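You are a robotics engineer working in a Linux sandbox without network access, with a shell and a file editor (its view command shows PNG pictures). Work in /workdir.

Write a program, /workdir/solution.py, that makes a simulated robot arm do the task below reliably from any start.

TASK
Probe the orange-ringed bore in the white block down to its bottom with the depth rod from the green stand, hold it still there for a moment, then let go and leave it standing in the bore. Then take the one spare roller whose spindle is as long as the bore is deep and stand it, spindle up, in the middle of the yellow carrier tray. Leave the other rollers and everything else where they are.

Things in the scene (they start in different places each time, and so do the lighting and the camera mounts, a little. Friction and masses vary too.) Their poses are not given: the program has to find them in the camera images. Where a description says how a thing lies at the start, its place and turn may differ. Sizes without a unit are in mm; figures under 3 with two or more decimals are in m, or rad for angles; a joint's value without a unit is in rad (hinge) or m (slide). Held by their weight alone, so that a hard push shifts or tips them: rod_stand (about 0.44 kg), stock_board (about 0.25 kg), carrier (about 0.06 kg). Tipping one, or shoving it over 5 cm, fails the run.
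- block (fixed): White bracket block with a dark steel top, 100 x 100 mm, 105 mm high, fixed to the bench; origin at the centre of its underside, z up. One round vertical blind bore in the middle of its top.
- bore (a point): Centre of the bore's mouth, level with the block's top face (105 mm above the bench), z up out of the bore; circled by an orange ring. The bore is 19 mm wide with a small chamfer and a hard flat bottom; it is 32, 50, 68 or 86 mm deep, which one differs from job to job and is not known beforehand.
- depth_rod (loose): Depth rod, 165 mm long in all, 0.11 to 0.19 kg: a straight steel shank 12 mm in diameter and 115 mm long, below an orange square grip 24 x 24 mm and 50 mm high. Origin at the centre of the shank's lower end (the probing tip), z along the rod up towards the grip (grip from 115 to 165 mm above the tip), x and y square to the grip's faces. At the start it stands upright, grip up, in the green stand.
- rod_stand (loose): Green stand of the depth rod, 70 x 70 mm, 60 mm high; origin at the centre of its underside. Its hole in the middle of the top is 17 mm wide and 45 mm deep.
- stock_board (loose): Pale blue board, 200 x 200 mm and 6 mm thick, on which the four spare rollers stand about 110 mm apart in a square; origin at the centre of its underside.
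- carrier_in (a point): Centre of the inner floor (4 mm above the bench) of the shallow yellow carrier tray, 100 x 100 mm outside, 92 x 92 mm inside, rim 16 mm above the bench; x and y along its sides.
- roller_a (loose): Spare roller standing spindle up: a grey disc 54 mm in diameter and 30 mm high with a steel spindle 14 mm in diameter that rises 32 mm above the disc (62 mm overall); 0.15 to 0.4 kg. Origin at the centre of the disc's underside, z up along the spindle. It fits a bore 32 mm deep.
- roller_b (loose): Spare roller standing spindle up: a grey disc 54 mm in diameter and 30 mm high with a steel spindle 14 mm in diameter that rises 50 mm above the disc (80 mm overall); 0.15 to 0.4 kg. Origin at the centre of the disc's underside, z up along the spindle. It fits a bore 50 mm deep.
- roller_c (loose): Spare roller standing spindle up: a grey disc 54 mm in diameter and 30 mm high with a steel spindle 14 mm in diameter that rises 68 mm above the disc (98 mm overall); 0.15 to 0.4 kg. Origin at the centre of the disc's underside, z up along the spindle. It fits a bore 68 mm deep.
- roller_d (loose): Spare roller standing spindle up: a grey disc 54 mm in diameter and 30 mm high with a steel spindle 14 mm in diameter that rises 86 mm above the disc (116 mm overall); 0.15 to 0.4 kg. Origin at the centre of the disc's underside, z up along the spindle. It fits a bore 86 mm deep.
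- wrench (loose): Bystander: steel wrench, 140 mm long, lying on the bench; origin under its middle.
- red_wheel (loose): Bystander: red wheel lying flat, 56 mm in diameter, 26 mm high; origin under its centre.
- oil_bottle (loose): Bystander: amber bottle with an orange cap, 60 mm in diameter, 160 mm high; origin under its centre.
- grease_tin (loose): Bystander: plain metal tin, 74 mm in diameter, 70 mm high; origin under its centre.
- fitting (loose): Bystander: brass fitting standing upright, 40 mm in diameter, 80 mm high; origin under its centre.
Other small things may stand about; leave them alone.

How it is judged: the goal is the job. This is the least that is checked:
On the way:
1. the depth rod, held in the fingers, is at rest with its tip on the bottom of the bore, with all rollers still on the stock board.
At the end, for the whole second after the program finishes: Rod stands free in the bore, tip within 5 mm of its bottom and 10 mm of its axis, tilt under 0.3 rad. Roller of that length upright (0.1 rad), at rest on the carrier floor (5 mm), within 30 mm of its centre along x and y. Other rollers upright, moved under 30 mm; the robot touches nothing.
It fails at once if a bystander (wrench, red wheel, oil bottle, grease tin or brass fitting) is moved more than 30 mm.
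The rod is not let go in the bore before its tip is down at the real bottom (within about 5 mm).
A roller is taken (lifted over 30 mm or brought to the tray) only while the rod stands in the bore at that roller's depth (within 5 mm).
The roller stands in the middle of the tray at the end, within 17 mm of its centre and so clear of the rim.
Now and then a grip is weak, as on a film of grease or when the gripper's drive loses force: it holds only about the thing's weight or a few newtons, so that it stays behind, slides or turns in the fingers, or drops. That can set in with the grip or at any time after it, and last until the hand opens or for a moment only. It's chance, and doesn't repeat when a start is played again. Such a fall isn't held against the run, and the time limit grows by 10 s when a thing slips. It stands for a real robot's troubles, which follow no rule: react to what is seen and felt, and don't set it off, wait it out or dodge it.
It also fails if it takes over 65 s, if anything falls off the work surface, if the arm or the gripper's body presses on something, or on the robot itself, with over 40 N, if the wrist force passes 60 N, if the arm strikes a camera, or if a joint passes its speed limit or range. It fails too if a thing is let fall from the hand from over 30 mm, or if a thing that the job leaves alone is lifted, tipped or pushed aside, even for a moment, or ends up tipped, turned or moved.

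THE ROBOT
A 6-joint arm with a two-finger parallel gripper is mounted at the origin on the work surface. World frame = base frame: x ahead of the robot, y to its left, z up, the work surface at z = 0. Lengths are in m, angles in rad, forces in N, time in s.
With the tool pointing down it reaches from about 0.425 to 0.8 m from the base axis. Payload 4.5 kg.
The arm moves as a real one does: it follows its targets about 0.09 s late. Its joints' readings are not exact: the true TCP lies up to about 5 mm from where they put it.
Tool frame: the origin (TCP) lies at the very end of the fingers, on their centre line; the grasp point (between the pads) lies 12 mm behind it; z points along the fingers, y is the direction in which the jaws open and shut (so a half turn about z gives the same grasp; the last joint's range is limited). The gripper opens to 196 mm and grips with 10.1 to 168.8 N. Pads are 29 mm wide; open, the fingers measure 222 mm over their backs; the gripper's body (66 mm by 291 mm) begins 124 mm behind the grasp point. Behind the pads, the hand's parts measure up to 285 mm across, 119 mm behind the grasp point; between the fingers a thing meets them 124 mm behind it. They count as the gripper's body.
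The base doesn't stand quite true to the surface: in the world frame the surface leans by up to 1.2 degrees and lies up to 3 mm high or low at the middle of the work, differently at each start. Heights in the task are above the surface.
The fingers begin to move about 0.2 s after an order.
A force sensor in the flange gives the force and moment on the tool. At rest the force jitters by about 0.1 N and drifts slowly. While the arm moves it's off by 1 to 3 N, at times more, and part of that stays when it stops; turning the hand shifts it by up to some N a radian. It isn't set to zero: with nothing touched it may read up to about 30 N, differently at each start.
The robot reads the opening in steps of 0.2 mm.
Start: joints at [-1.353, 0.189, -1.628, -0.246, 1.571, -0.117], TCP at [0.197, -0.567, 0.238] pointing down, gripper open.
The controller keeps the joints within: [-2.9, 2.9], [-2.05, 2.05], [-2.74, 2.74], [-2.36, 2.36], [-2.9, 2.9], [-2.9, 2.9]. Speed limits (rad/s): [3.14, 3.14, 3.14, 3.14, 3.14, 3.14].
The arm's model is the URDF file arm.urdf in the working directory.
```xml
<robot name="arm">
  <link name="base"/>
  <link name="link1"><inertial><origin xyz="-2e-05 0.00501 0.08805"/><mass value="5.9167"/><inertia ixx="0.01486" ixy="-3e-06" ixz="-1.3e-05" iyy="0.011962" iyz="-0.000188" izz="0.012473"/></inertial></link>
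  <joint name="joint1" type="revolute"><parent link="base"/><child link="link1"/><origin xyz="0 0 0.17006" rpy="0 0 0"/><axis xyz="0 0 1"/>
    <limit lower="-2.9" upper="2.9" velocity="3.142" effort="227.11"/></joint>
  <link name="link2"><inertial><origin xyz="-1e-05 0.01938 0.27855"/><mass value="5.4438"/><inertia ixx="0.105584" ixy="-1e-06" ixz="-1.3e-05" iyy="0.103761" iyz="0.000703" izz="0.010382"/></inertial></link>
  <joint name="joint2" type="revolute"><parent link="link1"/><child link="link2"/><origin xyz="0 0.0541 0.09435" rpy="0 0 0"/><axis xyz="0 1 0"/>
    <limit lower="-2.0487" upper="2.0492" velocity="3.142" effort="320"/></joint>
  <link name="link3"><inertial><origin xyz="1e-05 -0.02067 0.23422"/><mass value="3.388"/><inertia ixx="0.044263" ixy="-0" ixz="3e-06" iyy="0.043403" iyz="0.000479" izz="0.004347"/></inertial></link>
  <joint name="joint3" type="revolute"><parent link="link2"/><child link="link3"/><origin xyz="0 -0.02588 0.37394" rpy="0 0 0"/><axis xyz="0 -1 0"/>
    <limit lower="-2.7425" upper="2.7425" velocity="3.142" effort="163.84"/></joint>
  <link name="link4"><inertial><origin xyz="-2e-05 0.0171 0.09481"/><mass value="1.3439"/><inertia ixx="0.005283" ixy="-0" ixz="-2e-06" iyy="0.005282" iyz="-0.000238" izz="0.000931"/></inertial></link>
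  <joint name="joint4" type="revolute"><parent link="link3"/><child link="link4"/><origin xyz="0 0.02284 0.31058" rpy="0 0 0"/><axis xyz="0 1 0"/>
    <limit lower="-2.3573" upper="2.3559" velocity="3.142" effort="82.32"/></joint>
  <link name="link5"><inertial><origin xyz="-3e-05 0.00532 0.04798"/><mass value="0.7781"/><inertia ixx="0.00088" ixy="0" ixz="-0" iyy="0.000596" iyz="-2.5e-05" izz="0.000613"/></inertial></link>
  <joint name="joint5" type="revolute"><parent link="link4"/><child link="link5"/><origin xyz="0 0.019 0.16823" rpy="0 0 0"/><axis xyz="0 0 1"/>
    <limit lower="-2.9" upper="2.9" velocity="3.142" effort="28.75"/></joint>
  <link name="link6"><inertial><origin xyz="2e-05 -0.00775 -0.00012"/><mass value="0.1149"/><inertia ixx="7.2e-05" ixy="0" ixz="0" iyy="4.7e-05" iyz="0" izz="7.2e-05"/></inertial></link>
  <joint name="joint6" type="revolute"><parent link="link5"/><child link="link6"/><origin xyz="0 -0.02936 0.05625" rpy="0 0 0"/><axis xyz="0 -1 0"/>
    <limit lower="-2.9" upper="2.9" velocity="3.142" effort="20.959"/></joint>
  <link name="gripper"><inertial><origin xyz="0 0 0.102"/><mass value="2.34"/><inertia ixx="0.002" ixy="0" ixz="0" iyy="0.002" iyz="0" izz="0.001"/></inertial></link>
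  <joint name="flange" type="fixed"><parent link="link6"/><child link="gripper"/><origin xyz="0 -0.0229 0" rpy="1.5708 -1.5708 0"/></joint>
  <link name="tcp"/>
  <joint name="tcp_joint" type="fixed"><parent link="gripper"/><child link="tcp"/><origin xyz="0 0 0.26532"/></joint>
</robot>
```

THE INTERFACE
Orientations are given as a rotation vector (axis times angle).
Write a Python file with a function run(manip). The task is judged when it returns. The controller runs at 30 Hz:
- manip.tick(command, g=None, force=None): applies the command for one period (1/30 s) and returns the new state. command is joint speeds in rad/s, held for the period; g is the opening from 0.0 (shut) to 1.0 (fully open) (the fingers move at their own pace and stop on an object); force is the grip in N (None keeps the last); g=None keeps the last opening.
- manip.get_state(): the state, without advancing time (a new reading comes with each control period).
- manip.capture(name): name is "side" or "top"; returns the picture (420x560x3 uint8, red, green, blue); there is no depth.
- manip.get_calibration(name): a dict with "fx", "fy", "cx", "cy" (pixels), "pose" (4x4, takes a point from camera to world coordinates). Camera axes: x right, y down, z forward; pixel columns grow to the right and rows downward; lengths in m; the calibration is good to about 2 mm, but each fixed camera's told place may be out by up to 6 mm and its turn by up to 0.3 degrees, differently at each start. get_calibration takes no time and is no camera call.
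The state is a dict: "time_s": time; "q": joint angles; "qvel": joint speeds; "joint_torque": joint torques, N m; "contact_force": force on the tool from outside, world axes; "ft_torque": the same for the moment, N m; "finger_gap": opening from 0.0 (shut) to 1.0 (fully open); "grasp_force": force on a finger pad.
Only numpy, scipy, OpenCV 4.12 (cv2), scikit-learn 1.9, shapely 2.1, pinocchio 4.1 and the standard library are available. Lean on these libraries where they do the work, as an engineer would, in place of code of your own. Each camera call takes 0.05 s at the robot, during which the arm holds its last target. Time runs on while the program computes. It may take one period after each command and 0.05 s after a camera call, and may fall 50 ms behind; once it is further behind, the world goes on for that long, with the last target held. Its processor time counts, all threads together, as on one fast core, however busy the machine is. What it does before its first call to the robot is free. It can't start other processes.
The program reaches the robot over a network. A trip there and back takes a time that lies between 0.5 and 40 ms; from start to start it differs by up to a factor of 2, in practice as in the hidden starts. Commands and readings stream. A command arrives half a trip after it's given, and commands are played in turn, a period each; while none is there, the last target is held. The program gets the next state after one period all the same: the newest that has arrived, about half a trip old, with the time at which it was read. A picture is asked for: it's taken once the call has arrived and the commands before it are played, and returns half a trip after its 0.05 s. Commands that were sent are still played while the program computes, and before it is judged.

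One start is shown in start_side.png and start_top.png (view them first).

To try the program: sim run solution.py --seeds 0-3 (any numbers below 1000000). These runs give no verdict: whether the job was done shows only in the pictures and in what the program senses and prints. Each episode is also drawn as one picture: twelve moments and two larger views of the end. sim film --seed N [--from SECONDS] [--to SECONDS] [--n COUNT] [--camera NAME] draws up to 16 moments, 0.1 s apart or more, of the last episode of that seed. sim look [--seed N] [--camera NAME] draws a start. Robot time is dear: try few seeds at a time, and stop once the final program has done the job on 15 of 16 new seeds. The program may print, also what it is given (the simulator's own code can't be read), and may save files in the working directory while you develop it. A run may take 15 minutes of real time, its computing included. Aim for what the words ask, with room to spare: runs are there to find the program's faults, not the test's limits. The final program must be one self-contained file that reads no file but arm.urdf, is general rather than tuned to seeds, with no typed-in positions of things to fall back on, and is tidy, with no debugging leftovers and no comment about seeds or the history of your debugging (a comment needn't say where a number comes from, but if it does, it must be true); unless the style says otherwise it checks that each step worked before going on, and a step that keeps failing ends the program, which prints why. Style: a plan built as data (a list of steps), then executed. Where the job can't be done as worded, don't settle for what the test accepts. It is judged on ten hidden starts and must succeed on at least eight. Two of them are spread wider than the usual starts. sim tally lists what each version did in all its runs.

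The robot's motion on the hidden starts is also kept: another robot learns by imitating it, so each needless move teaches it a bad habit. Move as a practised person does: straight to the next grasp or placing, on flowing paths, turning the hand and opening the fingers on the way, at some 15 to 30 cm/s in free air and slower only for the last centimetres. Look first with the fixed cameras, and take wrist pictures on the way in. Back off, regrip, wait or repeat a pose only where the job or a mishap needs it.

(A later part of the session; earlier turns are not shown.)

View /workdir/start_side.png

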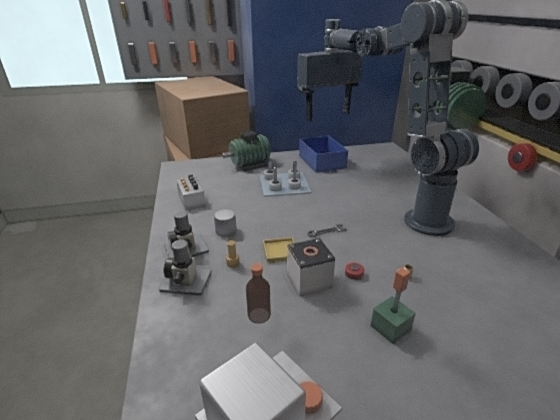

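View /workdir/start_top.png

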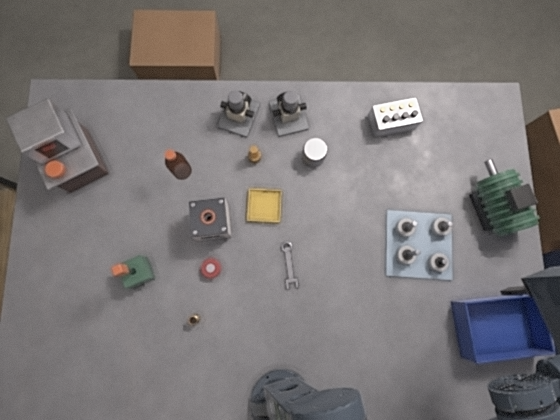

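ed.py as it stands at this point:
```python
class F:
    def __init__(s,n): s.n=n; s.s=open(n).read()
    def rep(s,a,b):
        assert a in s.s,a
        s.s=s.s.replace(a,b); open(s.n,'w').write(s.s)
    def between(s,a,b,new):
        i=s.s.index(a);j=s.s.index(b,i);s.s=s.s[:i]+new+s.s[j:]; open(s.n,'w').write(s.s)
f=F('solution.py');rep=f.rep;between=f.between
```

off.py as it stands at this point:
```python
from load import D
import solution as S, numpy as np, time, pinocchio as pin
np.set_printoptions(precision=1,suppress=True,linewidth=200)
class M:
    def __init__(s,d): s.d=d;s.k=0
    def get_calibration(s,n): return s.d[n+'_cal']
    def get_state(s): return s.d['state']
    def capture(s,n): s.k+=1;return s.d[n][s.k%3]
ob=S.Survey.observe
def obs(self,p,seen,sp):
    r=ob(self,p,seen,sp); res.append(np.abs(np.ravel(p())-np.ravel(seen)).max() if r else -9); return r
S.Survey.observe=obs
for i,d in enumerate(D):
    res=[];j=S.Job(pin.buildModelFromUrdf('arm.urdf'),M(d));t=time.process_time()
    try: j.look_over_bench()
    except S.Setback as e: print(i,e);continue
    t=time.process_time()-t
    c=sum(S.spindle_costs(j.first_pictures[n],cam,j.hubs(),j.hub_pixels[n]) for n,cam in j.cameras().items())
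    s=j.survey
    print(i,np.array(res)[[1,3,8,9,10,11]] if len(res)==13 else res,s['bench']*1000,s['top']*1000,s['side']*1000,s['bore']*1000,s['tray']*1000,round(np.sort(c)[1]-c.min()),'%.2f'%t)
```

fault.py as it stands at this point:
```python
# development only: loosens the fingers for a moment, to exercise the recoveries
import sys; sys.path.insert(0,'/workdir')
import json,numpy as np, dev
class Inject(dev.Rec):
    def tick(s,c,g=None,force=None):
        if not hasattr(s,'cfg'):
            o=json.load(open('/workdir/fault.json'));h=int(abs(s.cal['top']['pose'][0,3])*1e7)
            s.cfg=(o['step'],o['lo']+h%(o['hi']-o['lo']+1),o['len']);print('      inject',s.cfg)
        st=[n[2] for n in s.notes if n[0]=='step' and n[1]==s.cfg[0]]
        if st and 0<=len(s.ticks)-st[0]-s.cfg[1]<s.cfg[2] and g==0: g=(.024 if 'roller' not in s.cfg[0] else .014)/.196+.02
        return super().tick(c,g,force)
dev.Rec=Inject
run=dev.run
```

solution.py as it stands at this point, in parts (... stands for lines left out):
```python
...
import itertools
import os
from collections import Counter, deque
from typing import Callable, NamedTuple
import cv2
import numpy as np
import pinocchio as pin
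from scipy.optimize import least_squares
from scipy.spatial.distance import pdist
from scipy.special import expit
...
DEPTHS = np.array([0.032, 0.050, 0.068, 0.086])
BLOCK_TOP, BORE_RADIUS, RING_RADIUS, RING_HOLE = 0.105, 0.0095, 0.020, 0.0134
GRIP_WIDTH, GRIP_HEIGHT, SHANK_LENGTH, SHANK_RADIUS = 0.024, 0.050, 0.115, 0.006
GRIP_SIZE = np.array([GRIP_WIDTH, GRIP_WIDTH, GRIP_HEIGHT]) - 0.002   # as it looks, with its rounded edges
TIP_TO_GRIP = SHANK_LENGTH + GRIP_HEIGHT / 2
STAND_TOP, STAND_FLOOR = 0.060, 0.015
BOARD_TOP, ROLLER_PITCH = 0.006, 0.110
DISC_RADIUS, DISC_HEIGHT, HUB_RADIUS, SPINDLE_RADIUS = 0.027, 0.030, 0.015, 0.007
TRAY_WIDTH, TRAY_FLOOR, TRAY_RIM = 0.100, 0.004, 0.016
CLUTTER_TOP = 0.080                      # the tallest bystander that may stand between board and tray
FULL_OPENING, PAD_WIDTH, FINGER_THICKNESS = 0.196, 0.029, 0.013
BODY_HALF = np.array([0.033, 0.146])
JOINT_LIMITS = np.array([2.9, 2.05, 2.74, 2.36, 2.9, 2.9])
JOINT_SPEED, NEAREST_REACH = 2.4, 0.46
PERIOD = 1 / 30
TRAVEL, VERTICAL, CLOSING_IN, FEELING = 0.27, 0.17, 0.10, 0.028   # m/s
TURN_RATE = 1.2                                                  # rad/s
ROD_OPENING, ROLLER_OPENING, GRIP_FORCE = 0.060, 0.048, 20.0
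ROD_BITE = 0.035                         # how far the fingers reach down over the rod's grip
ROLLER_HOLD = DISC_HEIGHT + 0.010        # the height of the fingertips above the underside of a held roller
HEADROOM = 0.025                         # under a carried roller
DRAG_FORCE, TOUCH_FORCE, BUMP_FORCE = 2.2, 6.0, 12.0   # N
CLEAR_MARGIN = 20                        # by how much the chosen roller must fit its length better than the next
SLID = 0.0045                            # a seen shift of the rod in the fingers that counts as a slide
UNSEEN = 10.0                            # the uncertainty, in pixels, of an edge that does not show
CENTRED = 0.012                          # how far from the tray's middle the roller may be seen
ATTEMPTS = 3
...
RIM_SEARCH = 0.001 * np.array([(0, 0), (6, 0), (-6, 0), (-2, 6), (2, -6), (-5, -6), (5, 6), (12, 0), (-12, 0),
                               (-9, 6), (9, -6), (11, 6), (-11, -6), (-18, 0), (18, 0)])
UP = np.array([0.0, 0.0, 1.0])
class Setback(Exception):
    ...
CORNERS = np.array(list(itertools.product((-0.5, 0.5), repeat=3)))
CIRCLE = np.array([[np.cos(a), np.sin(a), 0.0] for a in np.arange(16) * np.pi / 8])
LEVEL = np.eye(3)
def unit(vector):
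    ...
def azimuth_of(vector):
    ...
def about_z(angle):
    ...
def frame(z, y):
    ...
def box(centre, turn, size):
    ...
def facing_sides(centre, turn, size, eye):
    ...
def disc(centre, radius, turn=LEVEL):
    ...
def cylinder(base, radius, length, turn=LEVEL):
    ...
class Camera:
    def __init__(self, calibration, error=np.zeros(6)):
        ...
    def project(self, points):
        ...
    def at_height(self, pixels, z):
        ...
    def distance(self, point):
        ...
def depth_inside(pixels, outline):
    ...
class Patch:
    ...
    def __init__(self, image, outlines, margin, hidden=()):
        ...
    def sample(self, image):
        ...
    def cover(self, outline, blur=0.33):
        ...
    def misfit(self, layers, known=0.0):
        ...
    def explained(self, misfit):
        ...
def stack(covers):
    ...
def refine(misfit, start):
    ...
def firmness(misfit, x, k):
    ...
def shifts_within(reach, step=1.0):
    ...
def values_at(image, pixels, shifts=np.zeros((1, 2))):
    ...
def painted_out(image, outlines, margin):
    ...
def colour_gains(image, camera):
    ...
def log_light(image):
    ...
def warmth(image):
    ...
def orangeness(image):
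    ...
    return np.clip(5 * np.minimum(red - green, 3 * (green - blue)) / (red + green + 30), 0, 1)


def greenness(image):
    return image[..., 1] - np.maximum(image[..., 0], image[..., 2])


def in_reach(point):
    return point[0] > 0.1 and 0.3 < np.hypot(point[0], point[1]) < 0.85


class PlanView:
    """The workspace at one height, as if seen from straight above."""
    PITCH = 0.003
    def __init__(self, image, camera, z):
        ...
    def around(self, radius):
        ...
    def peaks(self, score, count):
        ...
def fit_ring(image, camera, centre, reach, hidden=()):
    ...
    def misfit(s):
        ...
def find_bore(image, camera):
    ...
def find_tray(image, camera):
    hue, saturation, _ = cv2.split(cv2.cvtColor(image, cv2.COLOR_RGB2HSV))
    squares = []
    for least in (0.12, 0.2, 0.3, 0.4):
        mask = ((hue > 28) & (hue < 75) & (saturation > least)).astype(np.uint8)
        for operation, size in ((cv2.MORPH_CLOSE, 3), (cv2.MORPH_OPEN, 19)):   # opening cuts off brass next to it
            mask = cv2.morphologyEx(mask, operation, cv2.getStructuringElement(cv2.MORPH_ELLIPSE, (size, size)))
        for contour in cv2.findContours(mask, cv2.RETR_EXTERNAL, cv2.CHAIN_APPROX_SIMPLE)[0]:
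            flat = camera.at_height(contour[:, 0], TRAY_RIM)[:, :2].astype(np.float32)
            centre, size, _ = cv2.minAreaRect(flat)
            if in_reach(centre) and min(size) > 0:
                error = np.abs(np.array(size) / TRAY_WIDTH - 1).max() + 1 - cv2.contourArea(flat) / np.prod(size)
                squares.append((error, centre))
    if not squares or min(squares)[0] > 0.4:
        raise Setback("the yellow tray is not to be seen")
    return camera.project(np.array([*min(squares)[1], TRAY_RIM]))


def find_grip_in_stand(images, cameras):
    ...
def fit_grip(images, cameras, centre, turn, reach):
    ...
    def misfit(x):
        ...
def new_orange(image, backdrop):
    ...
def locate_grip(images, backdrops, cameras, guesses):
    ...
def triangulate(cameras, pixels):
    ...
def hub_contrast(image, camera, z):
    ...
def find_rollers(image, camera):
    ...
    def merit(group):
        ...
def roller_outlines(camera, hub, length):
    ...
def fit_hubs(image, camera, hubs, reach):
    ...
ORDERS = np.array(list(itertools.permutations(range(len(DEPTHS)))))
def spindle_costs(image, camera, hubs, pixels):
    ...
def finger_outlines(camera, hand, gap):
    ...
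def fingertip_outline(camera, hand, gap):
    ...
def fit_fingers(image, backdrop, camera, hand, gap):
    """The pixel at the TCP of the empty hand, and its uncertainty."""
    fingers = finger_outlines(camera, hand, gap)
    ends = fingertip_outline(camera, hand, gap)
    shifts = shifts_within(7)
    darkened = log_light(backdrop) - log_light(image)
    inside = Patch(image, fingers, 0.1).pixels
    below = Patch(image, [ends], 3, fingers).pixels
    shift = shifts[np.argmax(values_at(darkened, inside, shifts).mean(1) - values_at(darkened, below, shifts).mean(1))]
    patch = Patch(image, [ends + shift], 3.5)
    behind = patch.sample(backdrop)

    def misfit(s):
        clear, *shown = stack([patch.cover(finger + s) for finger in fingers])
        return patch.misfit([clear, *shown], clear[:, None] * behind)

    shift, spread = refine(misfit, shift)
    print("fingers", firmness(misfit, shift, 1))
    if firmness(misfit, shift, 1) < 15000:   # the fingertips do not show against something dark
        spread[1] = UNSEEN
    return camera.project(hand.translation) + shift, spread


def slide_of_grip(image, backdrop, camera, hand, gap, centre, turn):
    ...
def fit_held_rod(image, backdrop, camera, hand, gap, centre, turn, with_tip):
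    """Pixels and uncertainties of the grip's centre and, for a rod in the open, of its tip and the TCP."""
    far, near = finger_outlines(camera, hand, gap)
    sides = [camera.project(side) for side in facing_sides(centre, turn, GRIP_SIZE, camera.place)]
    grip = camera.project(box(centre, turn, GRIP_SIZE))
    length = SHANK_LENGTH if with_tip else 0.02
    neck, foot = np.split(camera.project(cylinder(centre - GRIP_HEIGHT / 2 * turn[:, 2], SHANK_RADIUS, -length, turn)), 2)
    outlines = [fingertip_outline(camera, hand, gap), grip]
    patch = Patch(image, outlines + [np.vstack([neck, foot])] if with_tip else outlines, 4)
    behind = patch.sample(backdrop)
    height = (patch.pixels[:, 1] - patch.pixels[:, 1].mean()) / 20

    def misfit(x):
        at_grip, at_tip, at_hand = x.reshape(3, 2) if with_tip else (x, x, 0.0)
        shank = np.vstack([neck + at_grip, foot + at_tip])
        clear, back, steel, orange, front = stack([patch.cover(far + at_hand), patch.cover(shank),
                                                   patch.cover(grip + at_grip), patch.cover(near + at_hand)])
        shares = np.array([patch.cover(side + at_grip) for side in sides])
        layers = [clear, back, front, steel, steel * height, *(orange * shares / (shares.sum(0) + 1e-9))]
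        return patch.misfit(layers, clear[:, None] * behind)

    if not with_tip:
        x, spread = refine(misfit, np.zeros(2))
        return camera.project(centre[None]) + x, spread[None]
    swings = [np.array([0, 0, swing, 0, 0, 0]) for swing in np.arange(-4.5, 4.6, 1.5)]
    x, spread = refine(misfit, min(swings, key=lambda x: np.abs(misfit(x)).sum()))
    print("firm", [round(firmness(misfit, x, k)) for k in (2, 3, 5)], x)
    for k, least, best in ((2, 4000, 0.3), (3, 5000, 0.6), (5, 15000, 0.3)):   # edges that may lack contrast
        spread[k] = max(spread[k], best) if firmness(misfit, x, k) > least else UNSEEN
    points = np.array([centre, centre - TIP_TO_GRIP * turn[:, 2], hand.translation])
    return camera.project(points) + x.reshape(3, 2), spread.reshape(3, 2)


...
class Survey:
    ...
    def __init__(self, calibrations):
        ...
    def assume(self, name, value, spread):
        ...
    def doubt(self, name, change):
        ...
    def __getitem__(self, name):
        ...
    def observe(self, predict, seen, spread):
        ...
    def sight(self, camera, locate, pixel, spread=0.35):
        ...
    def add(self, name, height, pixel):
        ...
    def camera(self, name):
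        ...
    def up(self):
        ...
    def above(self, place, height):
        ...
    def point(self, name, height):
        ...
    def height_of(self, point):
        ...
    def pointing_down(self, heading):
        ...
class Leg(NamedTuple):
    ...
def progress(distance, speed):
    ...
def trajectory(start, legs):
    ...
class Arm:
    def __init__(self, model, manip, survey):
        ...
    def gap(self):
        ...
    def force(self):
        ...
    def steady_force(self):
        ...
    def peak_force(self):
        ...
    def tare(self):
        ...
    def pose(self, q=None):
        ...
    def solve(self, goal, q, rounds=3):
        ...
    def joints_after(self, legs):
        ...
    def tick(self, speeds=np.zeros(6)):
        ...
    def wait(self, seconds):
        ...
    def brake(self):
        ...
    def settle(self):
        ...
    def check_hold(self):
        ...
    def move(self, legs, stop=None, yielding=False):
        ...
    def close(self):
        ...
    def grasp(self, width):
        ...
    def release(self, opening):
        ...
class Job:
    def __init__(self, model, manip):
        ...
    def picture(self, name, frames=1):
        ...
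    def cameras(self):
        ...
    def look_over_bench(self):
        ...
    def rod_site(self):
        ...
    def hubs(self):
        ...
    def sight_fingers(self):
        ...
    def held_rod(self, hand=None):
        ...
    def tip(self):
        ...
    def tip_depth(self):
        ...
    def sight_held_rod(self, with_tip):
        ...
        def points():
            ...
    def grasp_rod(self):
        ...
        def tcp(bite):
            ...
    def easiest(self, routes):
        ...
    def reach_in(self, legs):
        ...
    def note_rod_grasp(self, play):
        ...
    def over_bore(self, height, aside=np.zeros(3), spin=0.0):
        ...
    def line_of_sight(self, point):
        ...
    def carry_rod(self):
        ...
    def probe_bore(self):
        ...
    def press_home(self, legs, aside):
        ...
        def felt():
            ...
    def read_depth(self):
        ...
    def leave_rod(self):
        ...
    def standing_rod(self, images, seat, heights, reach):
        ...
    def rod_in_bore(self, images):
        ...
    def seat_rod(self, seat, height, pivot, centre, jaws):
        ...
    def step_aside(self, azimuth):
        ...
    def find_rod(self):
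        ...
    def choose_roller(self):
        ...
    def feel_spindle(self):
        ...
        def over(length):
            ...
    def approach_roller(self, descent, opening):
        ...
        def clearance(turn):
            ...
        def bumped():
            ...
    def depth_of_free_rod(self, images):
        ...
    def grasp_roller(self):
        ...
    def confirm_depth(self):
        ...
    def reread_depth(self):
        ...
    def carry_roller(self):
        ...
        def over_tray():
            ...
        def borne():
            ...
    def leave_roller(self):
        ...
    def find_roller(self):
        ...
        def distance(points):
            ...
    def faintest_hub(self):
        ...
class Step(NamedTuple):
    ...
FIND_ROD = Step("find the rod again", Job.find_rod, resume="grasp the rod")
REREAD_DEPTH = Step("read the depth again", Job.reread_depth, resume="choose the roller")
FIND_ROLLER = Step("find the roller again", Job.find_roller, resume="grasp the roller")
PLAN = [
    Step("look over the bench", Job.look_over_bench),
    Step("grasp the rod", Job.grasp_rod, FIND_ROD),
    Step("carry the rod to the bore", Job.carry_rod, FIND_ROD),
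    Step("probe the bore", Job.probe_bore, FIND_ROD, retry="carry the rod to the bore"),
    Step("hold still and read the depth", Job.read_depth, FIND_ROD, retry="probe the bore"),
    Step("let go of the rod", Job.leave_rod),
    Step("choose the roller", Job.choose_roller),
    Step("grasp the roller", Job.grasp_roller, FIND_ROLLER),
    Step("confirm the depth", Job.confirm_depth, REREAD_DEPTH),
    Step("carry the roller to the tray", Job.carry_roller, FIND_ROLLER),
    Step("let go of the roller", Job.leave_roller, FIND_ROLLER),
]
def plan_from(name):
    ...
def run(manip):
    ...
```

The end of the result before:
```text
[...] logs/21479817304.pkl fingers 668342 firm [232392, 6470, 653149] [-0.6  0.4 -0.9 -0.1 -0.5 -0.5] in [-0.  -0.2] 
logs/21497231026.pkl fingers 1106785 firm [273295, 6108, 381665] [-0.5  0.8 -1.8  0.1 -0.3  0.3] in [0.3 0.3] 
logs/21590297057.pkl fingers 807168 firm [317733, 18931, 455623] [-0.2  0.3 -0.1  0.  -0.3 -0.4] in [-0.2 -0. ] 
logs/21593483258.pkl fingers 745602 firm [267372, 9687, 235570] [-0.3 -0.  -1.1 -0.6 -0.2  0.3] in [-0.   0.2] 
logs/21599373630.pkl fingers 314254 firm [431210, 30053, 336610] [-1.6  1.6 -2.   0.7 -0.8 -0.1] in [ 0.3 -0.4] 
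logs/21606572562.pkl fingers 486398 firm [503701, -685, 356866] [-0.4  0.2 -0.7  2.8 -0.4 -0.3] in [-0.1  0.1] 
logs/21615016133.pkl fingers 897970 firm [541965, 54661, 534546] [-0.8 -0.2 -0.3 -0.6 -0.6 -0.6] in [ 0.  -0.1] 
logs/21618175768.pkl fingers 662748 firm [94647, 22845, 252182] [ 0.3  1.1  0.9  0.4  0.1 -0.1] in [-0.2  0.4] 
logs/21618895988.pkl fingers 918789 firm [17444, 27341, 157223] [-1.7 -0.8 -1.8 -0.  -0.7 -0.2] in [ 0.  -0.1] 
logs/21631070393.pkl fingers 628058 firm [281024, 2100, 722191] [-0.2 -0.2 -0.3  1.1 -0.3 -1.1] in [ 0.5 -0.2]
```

```bash
cd /workdir; python - <<'E'
from ed import *
rep('''        for operation, size in ((cv2.MORPH_CLOSE, 3), (cv2.MORPH_OPEN, 19)):   # opening cuts off brass next to it
            mask = cv2.morphologyEx(mask, operation, cv2.getStructuringElement(cv2.MORPH_ELLIPSE, (size, size)))
''','''        mask = cv2.morphologyEx(mask, cv2.MORPH_CLOSE, round_kernel(3))
        mask &= cv2.dilate(cv2.erode(mask, round_kernel(21)), round_kernel(27))   # cuts off brass things next to it
''')
rep("def in_reach",'''def round_kernel(size):
    return cv2.getStructuringElement(cv2.MORPH_ELLIPSE, (size, size))


def in_reach''')
rep("< 15000:","< 30000:");rep("(5, 15000, 0.3)","(5, 30000, 0.3)")
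rep('    print("fingers", firmness(misfit, shift, 1))\n','')
rep('    print("firm", [round(firmness(misfit, x, k)) for k in (2, 3, 5)], x)\n','')
E
OMP_NUM_THREADS=1 python off.py > /tmp/o2; cut -c1-60 /tmp/o2| grep -v '^[0-9]* \[0\.'; python - <<'E'
import re,numpy as np
def rd(f): return {l.split()[0]:np.array(re.findall(r'\[([^\]]*)\]',l)[-1].split(),float) for l in open(f) if l[0].isdigit() and '[' in l}
a,b=rd('/tmp/o'),rd('/tmp/o2');print(np.round([np.linalg.norm(a[k]-b[k]) for k in a if k in b],1))
E
cat > fault2.py <<'E'
import sys; sys.path.insert(0,'/workdir')
import fault, solution as S
S.CLEAR_MARGIN=900
_d=S.Job.depth_of_free_rod
def once(self,images):
    r=_d(self,images)
    if not hasattr(self,'lied'): self.lied=1; return None
    return r
S.Job.depth_of_free_rod=once
run=fault.run
E
echo '{"step":"probe the bore","lo":24,"hi":34,"len":14}' > fault.json
sim run fault2.py --seeds 104-106 | tee /tmp/out | grep -v -e printed
```

```text
[4.5 0.3 0.1 0.1 0.  4.1 0.4 0.4 0.1 0.2 2.3 1.  0.1 3.6 0.5 0.9 0.2 1.5
 2.9 0.6 0.8 3.2 0.4 0.5 0.8 0.2 0.1 3.9 2.8 0.7 4.  0.3 4.2 0.4 0.4 0.4
 0.7 0.9]
seed 104: ran (35.76 s, 0.61 s of it while the program computed)
  peaks (forces smoothed over 0.04 s; joint_speed as a share of its limit): {'wrist_N': 12.97, 'joint_speed': 0.23}
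      0.0 look over the bench
      0.0 grasp the rod
          inject ('probe the bore', 30, 14)
          sight True [ 2.7 -1.8] sd [0.3 0.3] post [ 0.1 -0.2]
      6.5 carry the rod to the bore
    slide 0.000794866991311964 [0. 0. 0.]
          sight True [-0.8 -0.3 -0.3 -0.6 -0.5 -0.6] sd [0.3 0.3 0.3 0.6 0.3 0.3] post [-0.2  0.1  0.  -0.3 -0.1 -0.2]
      9.0 probe the bore
    Could not probe the bore: it slipped out of the fingers.
    standing bore 0.44560912
     13.5 grasp the rod
          sight True [-0.1 -0.1] sd [0.3 0.4] post [-0.1 -0. ]
     17.0 carry the rod to the bore
     17.0 probe the bore
     17.4 hold still and read the depth
    slide 0.0020127944846939556 [0. 0. 0.]
          sight True [ 0.1 -0.6] sd [0.3 0.3] post [ 0.1 -0. ]
    The rod stops 86.8 mm deep: the bore is 86 mm.
     18.4 let go of the rod
     18.7 choose the roller
    margin 344.71764445782696
    The pictures leave the spindle's length in doubt; feeling for it.
    felt 0.08498575453069089
    margin 1344.7176444578267
     22.9 grasp the roller
    standing bore 0.44186547
    stands [ 1.6  0.6 -0.6]
     24.4 confirm the depth
    Could not confirm the depth: the rod is not seen to stand at the depth that was read.
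    standing bore 0.46641526
    stands [ 1.6  0.5 -0.8]
     27.2 choose the roller
    margin 1344.7176444578267
     27.2 grasp the roller
     30.0 confirm the depth
     30.0 carry the roller to the tray
    landing True -0.00047665233502548754
     33.0 let go of the roller
    The roller is seen 2 mm from the middle of the tray.
    Done.
    log /workdir/logs/21849325273.pkl
seed 105: ran (31.0 s, 0.53 s of it while the program computed)
  peaks (forces smoothed over 0.04 s; joint_speed as a share of its limit): {'wrist_N': 17.12, 'joint_speed': 0.2}
      0.0 look over the bench
      0.0 grasp the rod
          inject ('probe the bore', 32, 14)
          sight True [-0.3 -1.4] sd [0.3 0.5] post [-0.  -0.2]
      6.4 carry the rod to the bore
    slide -0.003479068230583899 [0. 0. 0.]
          sight True [-0.1  1.2  1.1  0.3 -0.2  1.4] sd [0.3 0.4 0.4 1.3 0.3 0.3] post [-0.   0.2  0.1 -0.3 -0.2  0.4]
      8.6 probe the bore
    slide -0.02576841817809276 [-0. -0. -0.]
    The rod has slid by -26 mm in the fingers.
          sight True [0.1 0.2] sd [0.3 0.3] post [0.1 0. ]
    soft stop [-0.  -0.9  1.5] 0.05224088841533198
     11.2 hold still and read the depth
    slide 0.0002002777718127232 [0. 0. 0.]
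          sight True [ 0.  -0.1] sd [0.3 0.3] post [ 0. -0.]
    The rod stops 52.2 mm deep: the bore is 50 mm.
     12.2 let go of the rod
     12.5 choose the roller
    margin 172.8519624132316
    The pictures leave the spindle's length in doubt; feeling for it.
    felt 0.04819766848521481
    margin 1172.8519624132316
     18.3 grasp the roller
    standing bore 0.8365196
    stands [ 3.8 -0.3 -1.3]
     19.6 confirm the depth
    Could not confirm the depth: the rod is not seen to stand at the depth that was read.
    standing bore 0.8347419
    stands [ 4.  -0.3 -1.7]
     22.6 choose the roller
    margin 1172.8519624132316
     22.6 grasp the roller
     25.5 confirm the depth
     25.5 carry the roller to the tray
    landing True 0.0013210640030065501
     28.5 let go of the roller
    hidden
    Done.
    log /workdir/logs/21850517368.pkl
seed 106: ran (38.44 s, 0.49 s of it while the program computed)
  peaks (forces smoothed over 0.04 s; joint_speed as a share of its limit): {'wrist_N': 16.37, 'joint_speed': 0.37}
      0.0 look over the bench
      0.0 grasp the rod
          inject ('probe the bore', 32, 14)
          sight True [ 0.5 -1.5] sd [0.3 0.3] post [ 0.  -0.1]
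      7.0 carry the rod to the bore
    slide 0.002178245199252307 [0. 0. 0.]
          sight True [-1.6 -0.8 -1.8 -0.1 -0.8 -0.2] sd [0.3 0.4 0.4 0.6 0.3 0.3] post [-0.4 -0.2 -0.   0.2  0.2  0.1]
      9.7 probe the bore
    slide -0.05019394409332143 [ 0.  0. -0.]
    The rod has slid by -50 mm in the fingers.
          sight True [0.9 0.7] sd [0.3 0.4] post [0.5 0.1]
    soft stop [0.2 0.1 2.1] 0.07226212653337961
    Could not probe the bore: it slipped out of the fingers.
    standing bore 0.71339357
     14.4 grasp the rod
          sight True [-0.4  0.2] sd [0.3 0.3] post [-0.3  0.1]
     18.2 carry the rod to the bore
     18.2 probe the bore
     18.5 hold still and read the depth
    slide -0.0003301332225775018 [0. 0. 0.]
          sight True [-0.3  0.1] sd [0.3 0.3] post [-0.2  0. ]
    The rod stops 87.1 mm deep: the bore is 86 mm.
     19.5 let go of the rod
     19.9 choose the roller
    margin 82.47017465196791
    The pictures leave the spindle's length in doubt; feeling for it.
    felt 0.08178280066586333
    margin 1082.470174651968
     25.3 grasp the roller
    standing bore 0.7648892
    stands [ 1.8 -2.3 -1.3]
     26.8 confirm the depth
    Could not confirm the depth: the rod is not seen to stand at the depth that was read.
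    standing bore 0.7811177
    stands [ 1.9 -2.3 -1.3]
     29.7 choose the roller
    margin 1082.470174651968
     29.7 grasp the roller
     32.5 confirm the depth
     32.5 carry the roller to the tray
    landing True 0.001979777503132475
     35.7 let go of the roller
    The roller is seen 3 mm from the middle of the tray.
    Done.
    log /workdir/logs/21850453990.pkl
seed 104 drawn, picture: /workdir/pics/film_75_104.png
seed 105 drawn, picture: /workdir/pics/film_75_105.png
seed 106 drawn, picture: /workdir/pics/film_75_106.png
3 run
```

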